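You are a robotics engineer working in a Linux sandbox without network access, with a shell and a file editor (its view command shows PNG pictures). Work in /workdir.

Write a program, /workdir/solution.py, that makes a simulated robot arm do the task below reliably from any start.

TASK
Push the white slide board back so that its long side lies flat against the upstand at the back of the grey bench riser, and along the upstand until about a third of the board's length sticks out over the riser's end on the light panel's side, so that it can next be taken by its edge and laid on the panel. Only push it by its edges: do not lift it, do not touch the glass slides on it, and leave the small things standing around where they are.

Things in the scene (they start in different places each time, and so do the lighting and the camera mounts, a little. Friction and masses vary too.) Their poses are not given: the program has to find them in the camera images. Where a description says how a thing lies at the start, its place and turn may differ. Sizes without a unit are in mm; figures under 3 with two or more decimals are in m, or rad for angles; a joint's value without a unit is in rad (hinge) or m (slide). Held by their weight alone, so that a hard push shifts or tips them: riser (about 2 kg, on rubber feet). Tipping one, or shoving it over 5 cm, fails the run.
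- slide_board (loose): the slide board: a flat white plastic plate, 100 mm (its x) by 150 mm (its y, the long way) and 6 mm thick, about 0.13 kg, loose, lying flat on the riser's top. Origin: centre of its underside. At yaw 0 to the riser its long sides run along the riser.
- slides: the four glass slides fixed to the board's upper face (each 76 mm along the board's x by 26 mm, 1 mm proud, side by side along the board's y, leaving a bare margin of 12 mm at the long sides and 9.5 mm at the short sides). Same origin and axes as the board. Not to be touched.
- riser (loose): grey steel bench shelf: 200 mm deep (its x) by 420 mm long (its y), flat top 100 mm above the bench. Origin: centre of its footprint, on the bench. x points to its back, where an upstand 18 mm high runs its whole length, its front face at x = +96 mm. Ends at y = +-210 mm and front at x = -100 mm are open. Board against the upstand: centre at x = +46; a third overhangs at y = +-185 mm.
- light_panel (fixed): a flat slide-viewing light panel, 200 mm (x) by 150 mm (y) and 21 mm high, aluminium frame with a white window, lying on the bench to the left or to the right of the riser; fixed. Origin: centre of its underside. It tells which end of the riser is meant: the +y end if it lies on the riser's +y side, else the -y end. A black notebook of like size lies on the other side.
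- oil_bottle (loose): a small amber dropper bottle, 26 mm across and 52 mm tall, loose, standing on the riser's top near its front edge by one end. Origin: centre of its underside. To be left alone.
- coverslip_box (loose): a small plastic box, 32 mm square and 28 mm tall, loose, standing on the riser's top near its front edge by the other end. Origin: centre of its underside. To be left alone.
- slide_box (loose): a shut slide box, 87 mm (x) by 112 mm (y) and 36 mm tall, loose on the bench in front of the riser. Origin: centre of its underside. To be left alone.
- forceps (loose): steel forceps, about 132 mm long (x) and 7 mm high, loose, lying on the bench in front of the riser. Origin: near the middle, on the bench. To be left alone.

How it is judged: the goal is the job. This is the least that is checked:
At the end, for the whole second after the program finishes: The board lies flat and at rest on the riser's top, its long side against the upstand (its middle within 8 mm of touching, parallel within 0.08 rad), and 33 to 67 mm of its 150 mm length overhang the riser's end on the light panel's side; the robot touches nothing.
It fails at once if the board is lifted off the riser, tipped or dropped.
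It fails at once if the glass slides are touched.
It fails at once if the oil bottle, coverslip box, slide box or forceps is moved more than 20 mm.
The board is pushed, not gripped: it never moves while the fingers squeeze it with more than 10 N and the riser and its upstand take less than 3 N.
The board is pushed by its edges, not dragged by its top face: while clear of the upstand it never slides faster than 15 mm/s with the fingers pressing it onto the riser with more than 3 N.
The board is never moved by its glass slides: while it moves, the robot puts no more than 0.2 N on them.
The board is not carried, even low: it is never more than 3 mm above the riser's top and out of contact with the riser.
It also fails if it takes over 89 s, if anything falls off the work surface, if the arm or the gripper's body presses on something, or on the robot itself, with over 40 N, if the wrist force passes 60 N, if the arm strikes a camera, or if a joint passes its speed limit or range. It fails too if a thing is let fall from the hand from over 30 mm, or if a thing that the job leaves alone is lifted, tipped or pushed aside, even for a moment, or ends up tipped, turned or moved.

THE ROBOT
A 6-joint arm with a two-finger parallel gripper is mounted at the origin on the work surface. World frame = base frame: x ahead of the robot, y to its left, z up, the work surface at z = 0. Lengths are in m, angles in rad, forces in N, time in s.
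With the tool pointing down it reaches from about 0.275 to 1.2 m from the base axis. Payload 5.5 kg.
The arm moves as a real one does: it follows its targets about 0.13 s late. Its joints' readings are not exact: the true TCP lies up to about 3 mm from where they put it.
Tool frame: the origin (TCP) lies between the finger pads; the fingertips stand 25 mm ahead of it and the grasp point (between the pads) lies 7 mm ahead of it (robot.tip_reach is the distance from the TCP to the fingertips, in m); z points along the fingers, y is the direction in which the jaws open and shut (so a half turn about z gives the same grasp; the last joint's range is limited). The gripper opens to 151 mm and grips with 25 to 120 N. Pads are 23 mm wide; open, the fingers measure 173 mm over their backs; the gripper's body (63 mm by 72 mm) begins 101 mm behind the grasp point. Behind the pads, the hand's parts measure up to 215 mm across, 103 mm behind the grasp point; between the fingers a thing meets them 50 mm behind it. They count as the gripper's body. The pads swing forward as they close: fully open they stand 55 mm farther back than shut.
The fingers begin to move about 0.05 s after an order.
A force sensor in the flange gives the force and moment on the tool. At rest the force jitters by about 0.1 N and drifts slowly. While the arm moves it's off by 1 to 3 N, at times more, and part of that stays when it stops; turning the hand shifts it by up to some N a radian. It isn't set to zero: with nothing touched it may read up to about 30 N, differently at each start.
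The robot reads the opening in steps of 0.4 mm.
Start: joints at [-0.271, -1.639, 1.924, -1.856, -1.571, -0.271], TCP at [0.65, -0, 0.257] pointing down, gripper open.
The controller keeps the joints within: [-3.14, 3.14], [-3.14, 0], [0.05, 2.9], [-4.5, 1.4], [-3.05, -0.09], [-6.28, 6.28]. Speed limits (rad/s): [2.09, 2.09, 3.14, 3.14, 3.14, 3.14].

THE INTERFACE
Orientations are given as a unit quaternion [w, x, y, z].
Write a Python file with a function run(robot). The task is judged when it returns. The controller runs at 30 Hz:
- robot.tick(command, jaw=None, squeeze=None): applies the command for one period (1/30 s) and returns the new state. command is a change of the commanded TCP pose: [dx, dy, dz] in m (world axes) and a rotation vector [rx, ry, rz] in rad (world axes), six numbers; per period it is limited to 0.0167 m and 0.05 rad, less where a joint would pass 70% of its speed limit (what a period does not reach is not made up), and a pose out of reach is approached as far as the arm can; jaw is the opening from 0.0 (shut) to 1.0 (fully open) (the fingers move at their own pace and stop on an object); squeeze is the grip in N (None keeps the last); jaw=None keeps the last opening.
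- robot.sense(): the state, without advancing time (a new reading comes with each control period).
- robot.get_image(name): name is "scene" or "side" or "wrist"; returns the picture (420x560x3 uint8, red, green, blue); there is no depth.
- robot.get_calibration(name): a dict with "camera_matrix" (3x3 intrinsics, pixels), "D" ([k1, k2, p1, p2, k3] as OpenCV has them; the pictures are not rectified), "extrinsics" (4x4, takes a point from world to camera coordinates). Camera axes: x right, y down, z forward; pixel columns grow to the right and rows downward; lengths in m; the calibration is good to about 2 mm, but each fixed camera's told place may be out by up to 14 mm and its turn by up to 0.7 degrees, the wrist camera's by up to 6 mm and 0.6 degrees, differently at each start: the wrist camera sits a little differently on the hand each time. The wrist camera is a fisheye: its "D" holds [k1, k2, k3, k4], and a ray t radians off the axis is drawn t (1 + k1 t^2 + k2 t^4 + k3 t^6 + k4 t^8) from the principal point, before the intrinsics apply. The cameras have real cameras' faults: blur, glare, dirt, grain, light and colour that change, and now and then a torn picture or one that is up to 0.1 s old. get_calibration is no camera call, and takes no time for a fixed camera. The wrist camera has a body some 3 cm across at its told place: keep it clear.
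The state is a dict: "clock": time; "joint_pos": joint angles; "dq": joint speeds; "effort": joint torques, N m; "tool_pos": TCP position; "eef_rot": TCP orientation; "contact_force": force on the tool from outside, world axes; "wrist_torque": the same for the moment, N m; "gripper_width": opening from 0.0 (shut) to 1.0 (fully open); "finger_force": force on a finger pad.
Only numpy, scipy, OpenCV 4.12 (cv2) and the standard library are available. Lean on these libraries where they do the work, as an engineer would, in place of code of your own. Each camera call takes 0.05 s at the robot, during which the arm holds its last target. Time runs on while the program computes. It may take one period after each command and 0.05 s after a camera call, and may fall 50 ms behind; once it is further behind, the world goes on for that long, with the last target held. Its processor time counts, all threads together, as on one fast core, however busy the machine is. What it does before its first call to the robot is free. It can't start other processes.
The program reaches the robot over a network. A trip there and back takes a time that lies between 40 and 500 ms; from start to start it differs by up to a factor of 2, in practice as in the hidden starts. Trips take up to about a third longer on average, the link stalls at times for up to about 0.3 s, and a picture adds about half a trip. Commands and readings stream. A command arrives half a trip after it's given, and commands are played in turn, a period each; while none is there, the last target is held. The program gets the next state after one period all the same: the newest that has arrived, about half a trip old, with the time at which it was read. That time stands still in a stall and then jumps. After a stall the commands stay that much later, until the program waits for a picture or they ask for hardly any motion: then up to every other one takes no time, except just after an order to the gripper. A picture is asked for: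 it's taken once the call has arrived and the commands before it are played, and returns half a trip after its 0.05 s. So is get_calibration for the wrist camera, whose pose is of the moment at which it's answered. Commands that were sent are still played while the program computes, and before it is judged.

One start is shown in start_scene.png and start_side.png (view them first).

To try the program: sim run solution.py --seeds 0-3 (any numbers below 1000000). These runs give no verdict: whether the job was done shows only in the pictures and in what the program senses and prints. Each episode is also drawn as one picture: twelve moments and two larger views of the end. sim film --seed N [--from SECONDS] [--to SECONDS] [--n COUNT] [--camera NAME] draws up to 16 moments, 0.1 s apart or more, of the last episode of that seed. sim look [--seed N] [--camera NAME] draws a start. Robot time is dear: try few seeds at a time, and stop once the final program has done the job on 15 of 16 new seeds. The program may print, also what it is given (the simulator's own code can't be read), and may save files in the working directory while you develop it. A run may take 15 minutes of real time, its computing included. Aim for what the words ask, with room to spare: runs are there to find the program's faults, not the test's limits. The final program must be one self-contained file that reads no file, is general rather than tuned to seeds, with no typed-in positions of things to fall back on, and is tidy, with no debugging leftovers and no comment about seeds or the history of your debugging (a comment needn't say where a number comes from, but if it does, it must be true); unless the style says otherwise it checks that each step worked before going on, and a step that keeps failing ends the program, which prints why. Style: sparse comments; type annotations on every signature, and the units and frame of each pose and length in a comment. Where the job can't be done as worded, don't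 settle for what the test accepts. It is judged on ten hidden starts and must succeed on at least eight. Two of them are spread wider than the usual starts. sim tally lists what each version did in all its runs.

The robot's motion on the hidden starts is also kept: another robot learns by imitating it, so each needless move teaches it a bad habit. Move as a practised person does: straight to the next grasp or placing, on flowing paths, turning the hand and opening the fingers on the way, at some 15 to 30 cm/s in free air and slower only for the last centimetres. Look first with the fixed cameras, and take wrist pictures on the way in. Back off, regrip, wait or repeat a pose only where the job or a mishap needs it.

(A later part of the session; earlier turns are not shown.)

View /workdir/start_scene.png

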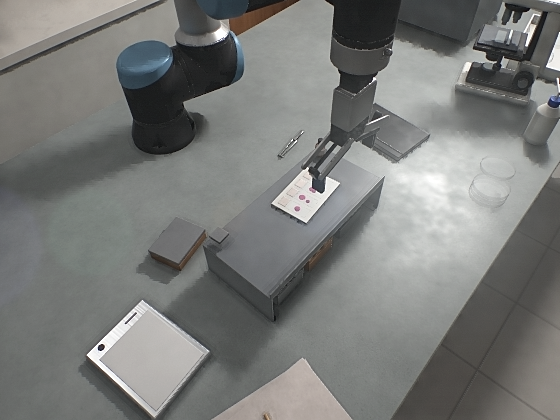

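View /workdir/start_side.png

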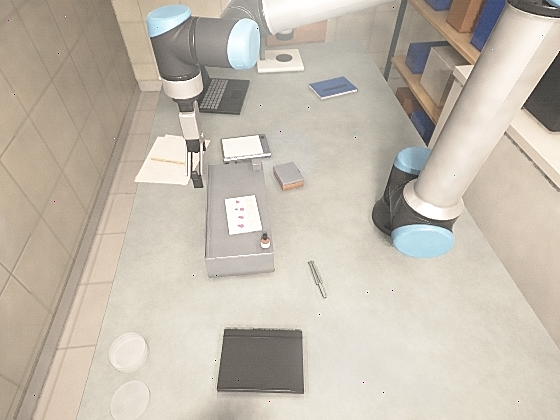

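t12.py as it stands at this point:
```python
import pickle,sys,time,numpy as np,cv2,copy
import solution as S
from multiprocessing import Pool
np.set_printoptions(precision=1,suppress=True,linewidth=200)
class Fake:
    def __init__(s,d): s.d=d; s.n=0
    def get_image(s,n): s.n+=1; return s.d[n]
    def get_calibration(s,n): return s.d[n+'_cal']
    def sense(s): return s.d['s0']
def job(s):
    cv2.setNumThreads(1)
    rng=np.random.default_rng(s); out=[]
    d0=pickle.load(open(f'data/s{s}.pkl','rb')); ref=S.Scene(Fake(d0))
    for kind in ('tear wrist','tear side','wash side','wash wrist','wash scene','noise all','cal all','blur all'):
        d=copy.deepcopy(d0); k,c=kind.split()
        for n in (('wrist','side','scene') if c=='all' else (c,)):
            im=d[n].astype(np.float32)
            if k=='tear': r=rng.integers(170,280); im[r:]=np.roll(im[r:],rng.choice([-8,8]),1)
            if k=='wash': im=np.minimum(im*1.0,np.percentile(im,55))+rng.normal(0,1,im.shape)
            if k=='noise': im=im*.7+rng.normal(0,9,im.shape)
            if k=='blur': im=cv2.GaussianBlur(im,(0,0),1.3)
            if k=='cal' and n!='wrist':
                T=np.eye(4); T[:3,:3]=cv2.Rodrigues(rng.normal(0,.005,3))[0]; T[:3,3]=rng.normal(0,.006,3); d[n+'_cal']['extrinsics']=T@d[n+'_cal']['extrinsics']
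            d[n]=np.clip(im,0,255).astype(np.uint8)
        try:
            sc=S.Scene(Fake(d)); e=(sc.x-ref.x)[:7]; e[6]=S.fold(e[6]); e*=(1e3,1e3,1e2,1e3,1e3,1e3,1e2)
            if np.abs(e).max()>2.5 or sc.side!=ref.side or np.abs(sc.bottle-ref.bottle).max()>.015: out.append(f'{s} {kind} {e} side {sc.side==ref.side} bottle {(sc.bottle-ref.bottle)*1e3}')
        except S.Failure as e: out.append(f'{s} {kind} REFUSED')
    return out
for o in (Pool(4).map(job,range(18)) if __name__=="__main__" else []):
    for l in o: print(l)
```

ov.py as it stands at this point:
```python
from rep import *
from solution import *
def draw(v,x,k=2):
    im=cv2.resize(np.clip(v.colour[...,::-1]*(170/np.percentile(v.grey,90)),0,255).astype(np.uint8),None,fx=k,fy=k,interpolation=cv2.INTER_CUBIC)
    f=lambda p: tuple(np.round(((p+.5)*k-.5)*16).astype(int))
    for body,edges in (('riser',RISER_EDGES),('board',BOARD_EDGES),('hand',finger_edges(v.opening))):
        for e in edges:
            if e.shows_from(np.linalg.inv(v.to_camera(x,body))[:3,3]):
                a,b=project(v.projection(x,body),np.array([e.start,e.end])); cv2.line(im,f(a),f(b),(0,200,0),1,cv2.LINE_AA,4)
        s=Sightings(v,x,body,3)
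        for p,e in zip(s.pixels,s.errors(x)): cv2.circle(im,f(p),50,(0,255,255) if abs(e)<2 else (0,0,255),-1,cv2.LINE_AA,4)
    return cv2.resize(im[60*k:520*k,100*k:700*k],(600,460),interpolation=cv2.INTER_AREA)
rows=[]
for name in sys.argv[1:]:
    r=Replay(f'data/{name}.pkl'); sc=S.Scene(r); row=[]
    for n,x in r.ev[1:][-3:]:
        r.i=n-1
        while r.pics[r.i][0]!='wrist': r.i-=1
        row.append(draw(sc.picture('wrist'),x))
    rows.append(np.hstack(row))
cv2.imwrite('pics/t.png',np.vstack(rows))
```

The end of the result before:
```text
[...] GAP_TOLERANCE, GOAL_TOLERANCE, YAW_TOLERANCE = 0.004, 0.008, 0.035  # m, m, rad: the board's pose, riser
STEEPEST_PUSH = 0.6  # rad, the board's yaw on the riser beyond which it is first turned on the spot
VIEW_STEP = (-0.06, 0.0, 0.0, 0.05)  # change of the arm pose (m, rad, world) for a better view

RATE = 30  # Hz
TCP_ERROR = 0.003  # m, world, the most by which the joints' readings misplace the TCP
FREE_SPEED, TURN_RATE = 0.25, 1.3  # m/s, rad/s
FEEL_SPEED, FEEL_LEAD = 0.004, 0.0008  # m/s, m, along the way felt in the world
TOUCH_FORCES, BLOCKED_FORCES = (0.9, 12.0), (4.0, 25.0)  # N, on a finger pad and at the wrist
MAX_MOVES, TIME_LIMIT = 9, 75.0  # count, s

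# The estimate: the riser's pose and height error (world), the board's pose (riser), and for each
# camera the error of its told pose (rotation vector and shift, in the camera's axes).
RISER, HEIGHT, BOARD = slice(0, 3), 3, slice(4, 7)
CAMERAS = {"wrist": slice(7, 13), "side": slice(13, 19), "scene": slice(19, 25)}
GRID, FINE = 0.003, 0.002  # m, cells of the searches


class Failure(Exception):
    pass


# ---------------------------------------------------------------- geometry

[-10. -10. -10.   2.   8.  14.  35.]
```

```bash
cd /workdir; python3 - <<'E'
s=open('t12.py').read()
s=s.replace("def job(s):","def mk(d):\n    sc=S.Scene(Fake(d))\n    if not sc.survey(): raise S.Failure()\n    return sc\ndef job(s):").replace("S.Scene(Fake(d0))","mk(d0)").replace("sc=S.Scene(Fake(d)); e=","sc=mk(d); e=")
open('t12.py','w').write(s)
E
OMP_NUM_THREADS=1 timeout 200 python3 t12.py | grep -v "tear wrist"; sim run solution.py --seeds 2000-2007
```

```text
1 noise all [-1.5 -0.6 -0.1 -4.9 -0.9  2.4 -0.2] side True bottle [-2.  2.]
3 wash scene [-9.5 -2.4  0.1 -1.2  7.7  2.6 -0.1] side True bottle [ 0. -4.]
7 tear side REFUSED
7 wash side REFUSED
8 tear side [-0.1  0.5 -0.1  0.4 -0.  -0.2  0. ] side True bottle [ 28. -10.]
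16 wash wrist [ 3.9 -0.5 -0.1 -0.2 -0.7  0.1 -0.2] side True bottle [ 0. -2.]
seed 2000: ran (16.38 s, 1.02 s of it while the program computed)
  peaks (forces smoothed over 0.04 s; joint_speed as a share of its limit): {'wrist_N': 16.98, 'joint_speed': 0.4}
  printed:
    Done: the board lies against the upstand and overhangs by 50 mm.
seed 2001: ran (15.85 s, 1.02 s of it while the program computed)
  peaks (forces smoothed over 0.04 s; joint_speed as a share of its limit): {'wrist_N': 13.39, 'joint_speed': 0.4}
  printed:
    Done: the board lies against the upstand and overhangs by 50 mm.
seed 2002: ran (18.47 s, 1.11 s of it while the program computed)
  peaks (forces smoothed over 0.04 s; joint_speed as a share of its limit): {'wrist_N': 20.81, 'joint_speed': 0.42}
  printed:
    Done: the board lies against the upstand and overhangs by 49 mm.
seed 2003: ran (22.27 s, 1.08 s of it while the program computed)
  peaks (forces smoothed over 0.04 s; joint_speed as a share of its limit): {'wrist_N': 11.79, 'joint_speed': 0.44}
  printed:
    Done: the board lies against the upstand and overhangs by 49 mm.
seed 2004: ran (16.37 s, 0.99 s of it while the program computed)
  peaks (forces smoothed over 0.04 s; joint_speed as a share of its limit): {'wrist_N': 12.39, 'joint_speed': 0.44}
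  printed:
    Done: the board lies against the upstand and overhangs by 50 mm.
seed 2005: ran (16.71 s, 1.1 s of it while the program computed)
  peaks (forces smoothed over 0.04 s; joint_speed as a share of its limit): {'wrist_N': 16.63, 'joint_speed': 0.43}
  printed:
    Done: the board lies against the upstand and overhangs by 50 mm.
seed 2006: ran (15.42 s, 0.43 s of it while the program computed)
  peaks (forces smoothed over 0.04 s; joint_speed as a share of its limit): {'wrist_N': 20.24, 'joint_speed': 0.42}
  printed:
    Done: the board lies against the upstand and overhangs by 50 mm.
seed 2007: ran (16.07 s, 1.14 s of it while the program computed)
  peaks (forces smoothed over 0.04 s; joint_speed as a share of its limit): {'wrist_N': 11.79, 'joint_speed': 0.4}
  printed:
    Done: the board lies against the upstand and overhangs by 52 mm.
seed 2000 drawn, picture: /workdir/pics/film_44_2000.png
seed 2001 drawn, picture: /workdir/pics/film_44_2001.png
seed 2002 drawn, picture: /workdir/pics/film_44_2002.png
seed 2003 drawn, picture: /workdir/pics/film_44_2003.png
seed 2004 drawn, picture: /workdir/pics/film_44_2004.png
seed 2005 drawn, picture: /workdir/pics/film_44_2005.png
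seed 2006 drawn, picture: /workdir/pics/film_44_2006.png
seed 2007 drawn, picture: /workdir/pics/film_44_2007.png
8 run
```

```bash
cd /workdir; sim run solution.py --seeds 2008-2015 | grep -v drawn; cat > ends.py <<'E'
import cv2,glob,numpy as np
for part in (0,1):
    t=[]
    for s in range(2000+8*part,2008+8*part):
        im=cv2.imread(sorted(glob.glob(f'pics/film_*_{s}.png'))[-1])
        first=cv2.resize(im[40:225,30:250],(300,252),interpolation=cv2.INTER_CUBIC); last=cv2.resize(im[490:675,930:1150],(300,252),interpolation=cv2.INTER_CUBIC)
        a=np.hstack([np.vstack([first,last])[27:477],im[675:,90:510],im[675:,700:1000]]); cv2.putText(a,str(s),(5,25),0,.8,(0,0,255),2); t.append(a)
    cv2.imwrite(f'pics/ends{part}.png',np.vstack([np.hstack(t[i:i+2]) for i in range(0,8,2)]))
E
python3 ends.py
```

View /workdir/pics/ends0.png

View /workdir/pics/ends1.png

```text
seed 2008: ran (17.47 s, 1.24 s of it while the program computed)
  peaks (forces smoothed over 0.04 s; joint_speed as a share of its limit): {'wrist_N': 13.58, 'joint_speed': 0.41}
  printed:
    Done: the board lies against the upstand and overhangs by 49 mm.
seed 2009: ran (16.78 s, 1.07 s of it while the program computed)
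  peaks (forces smoothed over 0.04 s; joint_speed as a share of its limit): {'wrist_N': 18.94, 'joint_speed': 0.42}
  printed:
    Done: the board lies against the upstand and overhangs by 49 mm.
seed 2010: ran (38.11 s, 1.35 s of it while the program computed)
  peaks (forces smoothed over 0.04 s; joint_speed as a share of its limit): {'wrist_N': 18.93, 'joint_speed': 0.43}
  printed:
    Stopped: the board does not come to lie as it should.
seed 2011: ran (17.72 s, 0.91 s of it while the program computed)
  peaks (forces smoothed over 0.04 s; joint_speed as a share of its limit): {'wrist_N': 16.82, 'joint_speed': 0.4}
  printed:
    Done: the board lies against the upstand and overhangs by 49 mm.
seed 2012: ran (16.7 s, 1.02 s of it while the program computed)
  peaks (forces smoothed over 0.04 s; joint_speed as a share of its limit): {'wrist_N': 14.13, 'joint_speed': 0.41}
  printed:
    Done: the board lies against the upstand and overhangs by 51 mm.
seed 2013: ran (17.15 s, 1.18 s of it while the program computed)
  peaks (forces smoothed over 0.04 s; joint_speed as a share of its limit): {'wrist_N': 17.8, 'joint_speed': 0.41}
  printed:
    Done: the board lies against the upstand and overhangs by 49 mm.
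seed 2014: ran (15.38 s, 0.6 s of it while the program computed)
  peaks (forces smoothed over 0.04 s; joint_speed as a share of its limit): {'wrist_N': 14.17, 'joint_speed': 0.41}
  printed:
    Done: the board lies against the upstand and overhangs by 50 mm.
seed 2015: ran (21.99 s, 1.38 s of it while the program computed)
  peaks (forces smoothed over 0.04 s; joint_speed as a share of its limit): {'wrist_N': 11.62, 'joint_speed': 0.42}
  printed:
    Done: the board lies against the upstand and overhangs by 51 mm.
8 run
```

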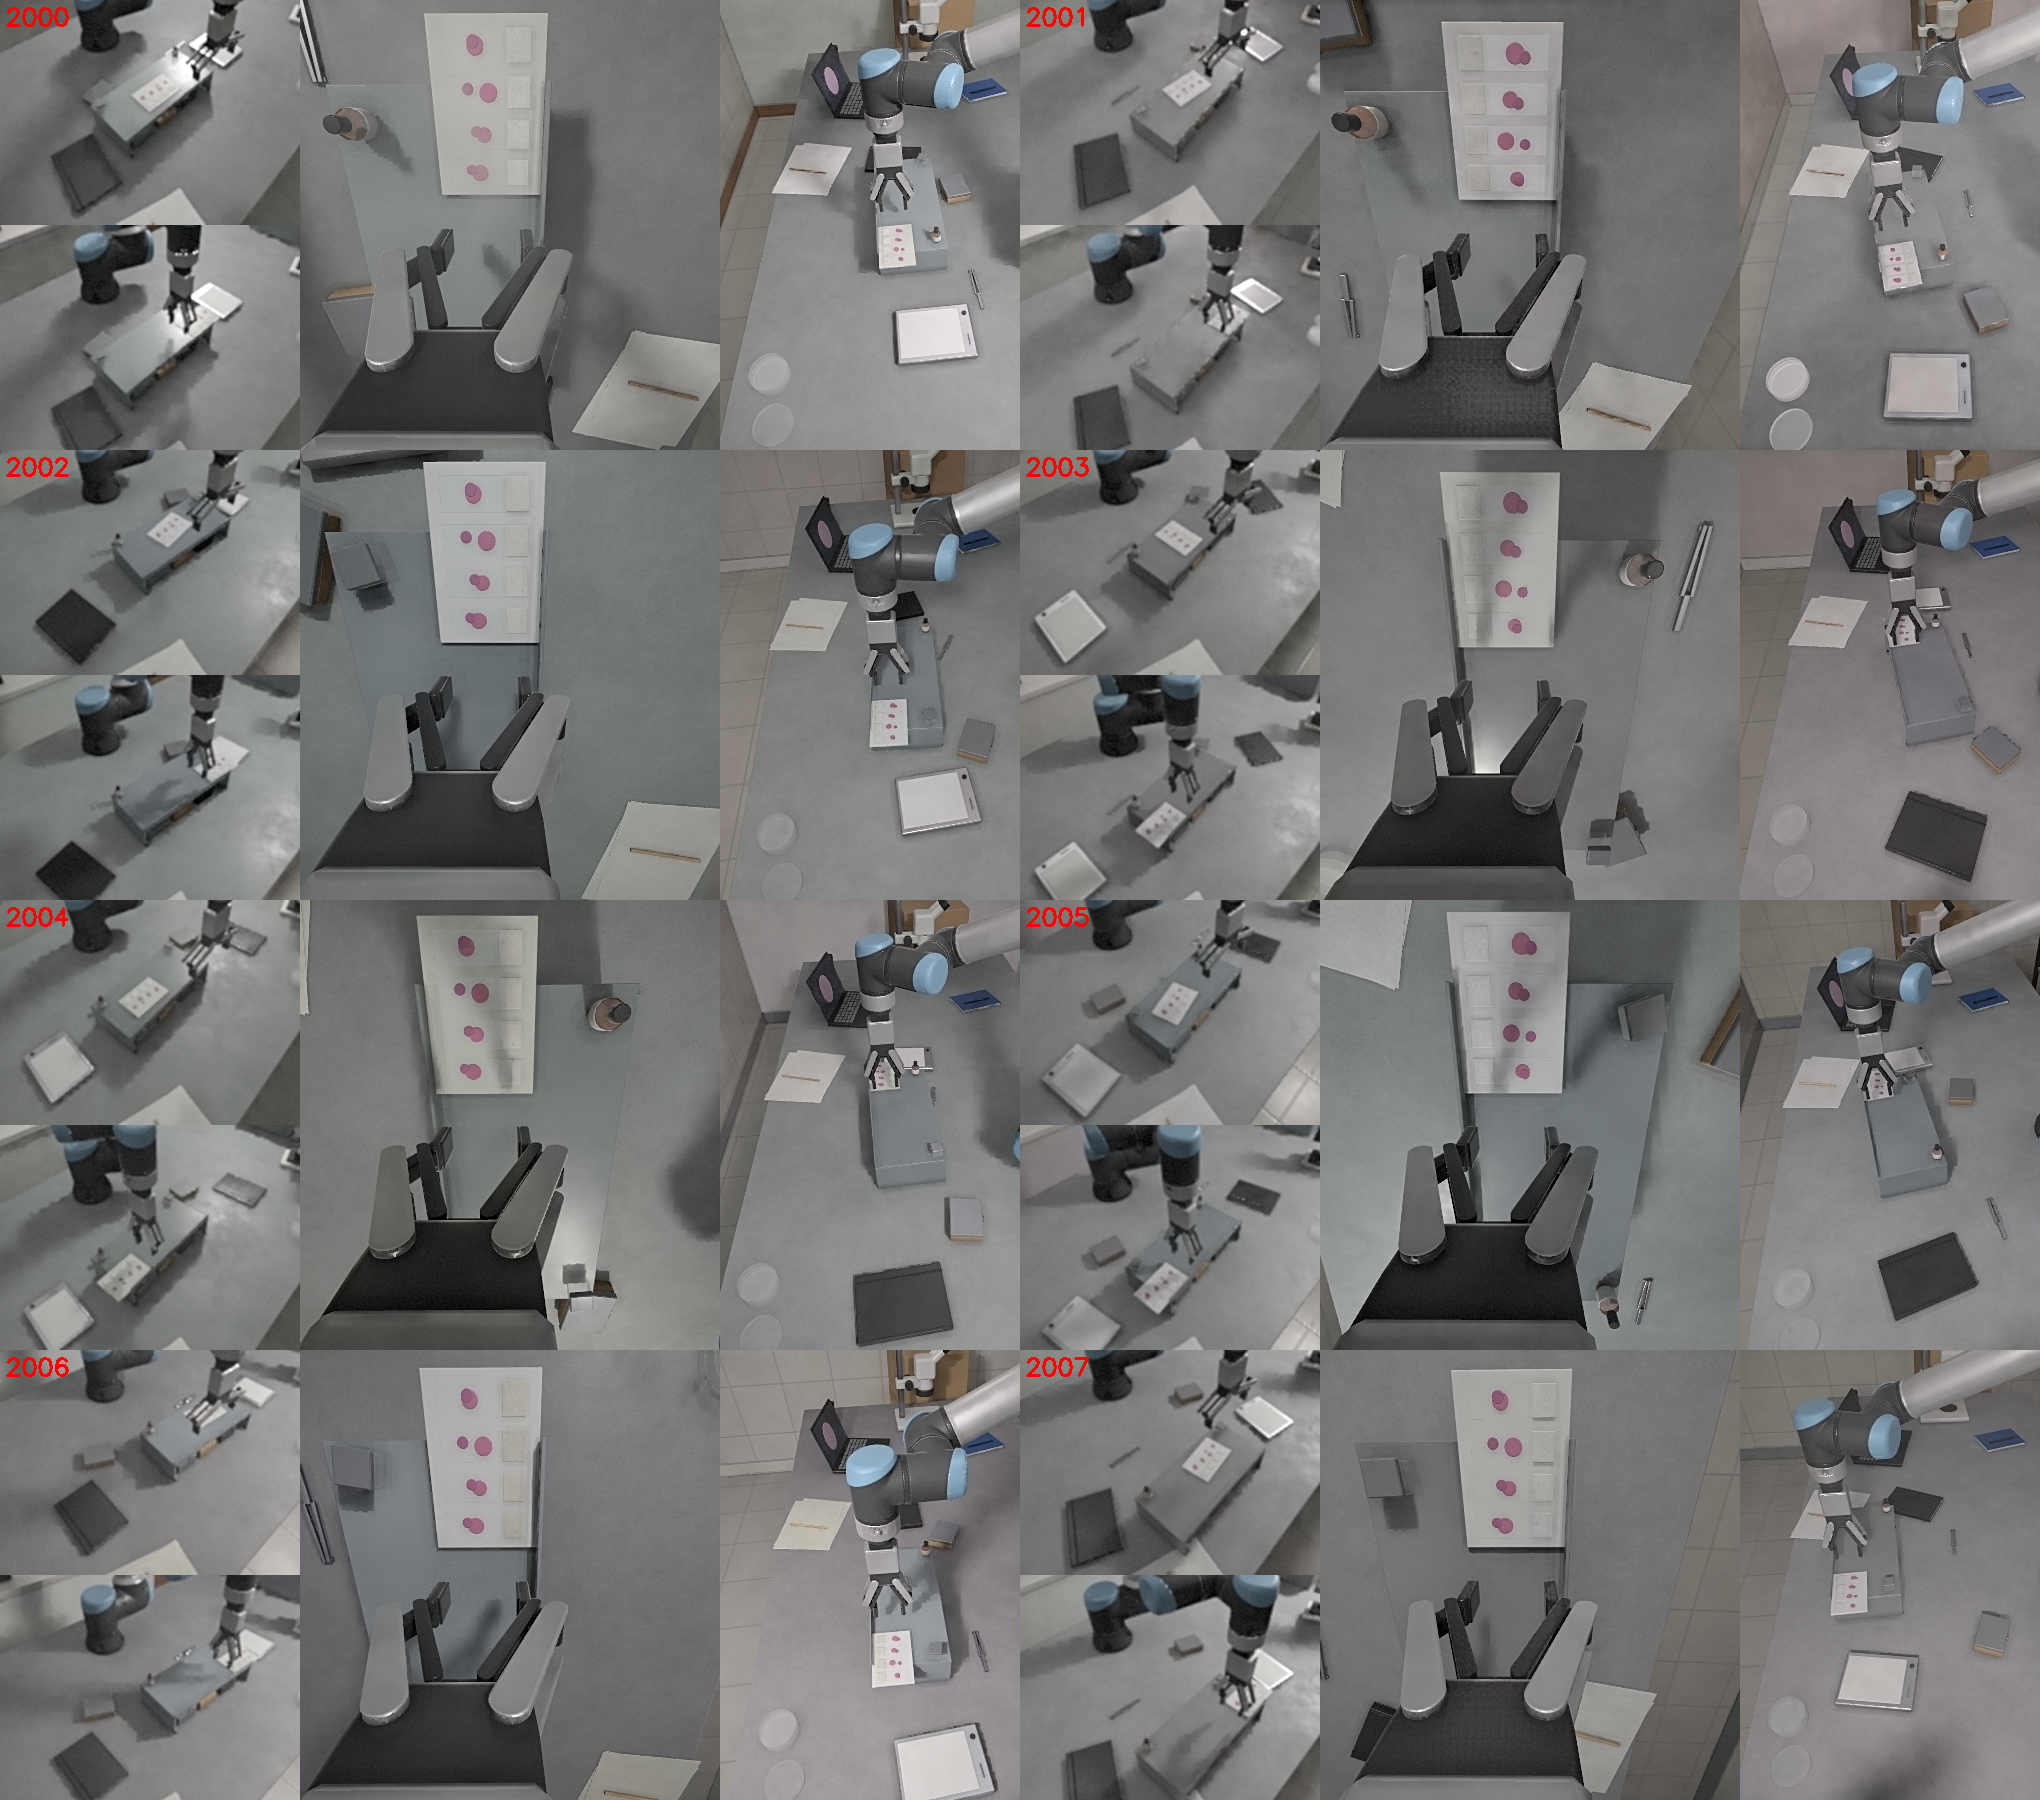

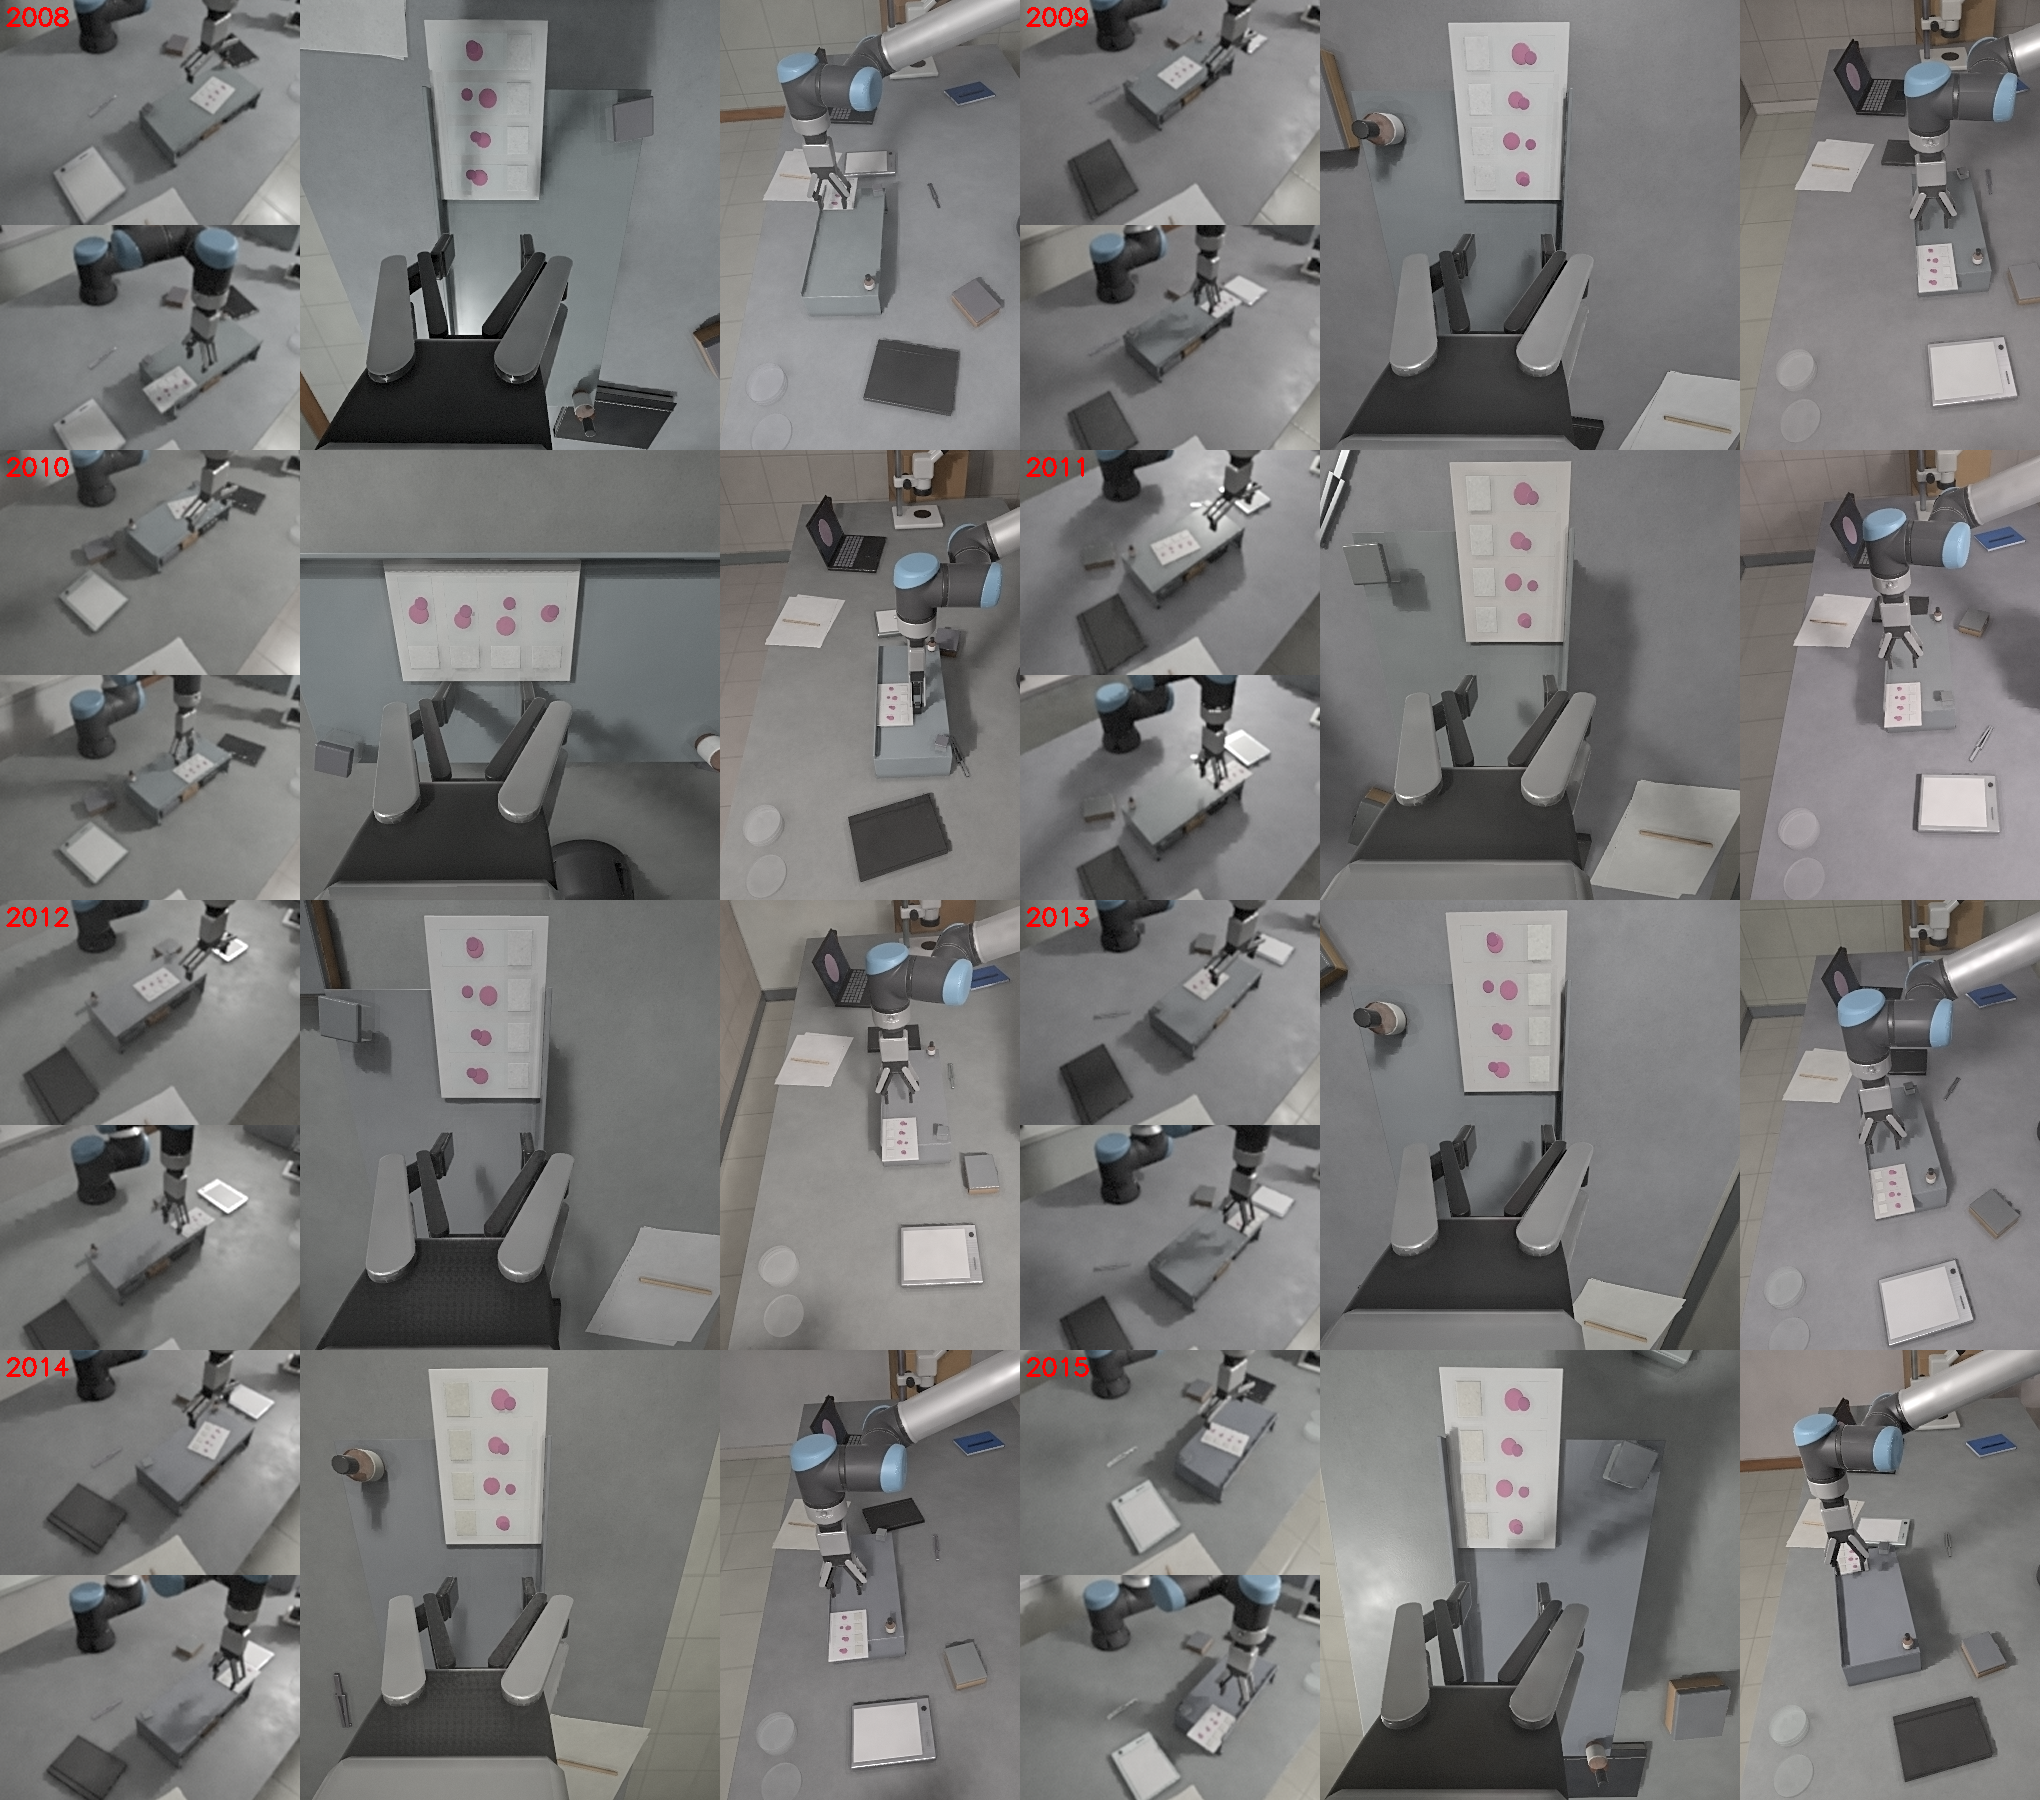

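```bash
cd /workdir; cat solution.py tail.py > dev.py; sim run dev.py --seeds 2010 | tee l.txt | grep -v -E "travel|follow"; sed -i 's/sc=S.Scene(r); row=\[\]/sc=S.Scene(r); row=[]/; s/r.ev\[1:\]\[-3:\]/r.ev[1:][:3]/' ov.py; python3 ov.py $(grep -oE "r[0-9]{6}" l.txt) r330235
```

View /workdir/pics/t.png

```text
seed 2010: ran (38.1 s, 1.31 s of it while the program computed)
  peaks (forces smoothed over 0.04 s; joint_speed as a share of its limit): {'wrist_N': 18.74, 'joint_speed': 0.43}
  printed:
     2.34 seen True [ 462.1   88.9  -55.7    1.6   -8.    59.  -382.4] side -1 [ -76. -184.] [-74. 174.]
     5.03 seen True [ 462.    91.6  -57.1    1.7   -8.7   58.3 -382.8] side -1 [ -76. -184.] [-74. 174.]
     6.92 FEEL 1.69 vision h 1.67
     9.12 FEEL -0.93 vision h 1.67
    11.75 seen True [463.4  91.5 -58.6   1.9  37.8  34.2   1.7] side -1 [ -76. -184.] [-74. 174.]
    14.36 seen True [461.8  90.4 -57.3   2.4  37.6  35.1  -1.6] side -1 [ -76. -184.] [-74. 174.]
    15.99 FEEL -0.32 vision h 2.39
    18.60 seen True [463.2  90.4 -58.1   2.3  37.7  35.3  -0.1] side -1 [ -76. -184.] [-74. 174.]
    21.18 seen True [461.8  90.3 -57.4   2.7  37.6  35.2  -1.8] side -1 [ -76. -184.] [-74. 174.]
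    22.83 FEEL -0.35 vision h 2.69
    25.48 seen True [463.1  90.2 -58.5   2.6  37.7  35.4   0.6] side -1 [ -76. -184.] [-74. 174.]
    28.08 seen True [461.9  90.2 -57.5   2.9  37.6  35.3  -2.2] side -1 [ -76. -184.] [-74. 174.]
    29.68 FEEL -0.47 vision h 2.88
    32.29 seen True [463.1  90.1 -58.5   2.7  37.7  35.5   0.6] side -1 [ -76. -184.] [-74. 174.]
    34.90 seen True [462.   90.  -55.2   2.7  37.6  35.3  -2.5] side -1 [ -76. -184.] [-74. 174.]
    36.51 FEEL -0.48 vision h 2.72
    Stopped: the board does not come to lie as it should.
    r333467
seed 2010 drawn, picture: /workdir/pics/film_53_2010.png
1 run
```

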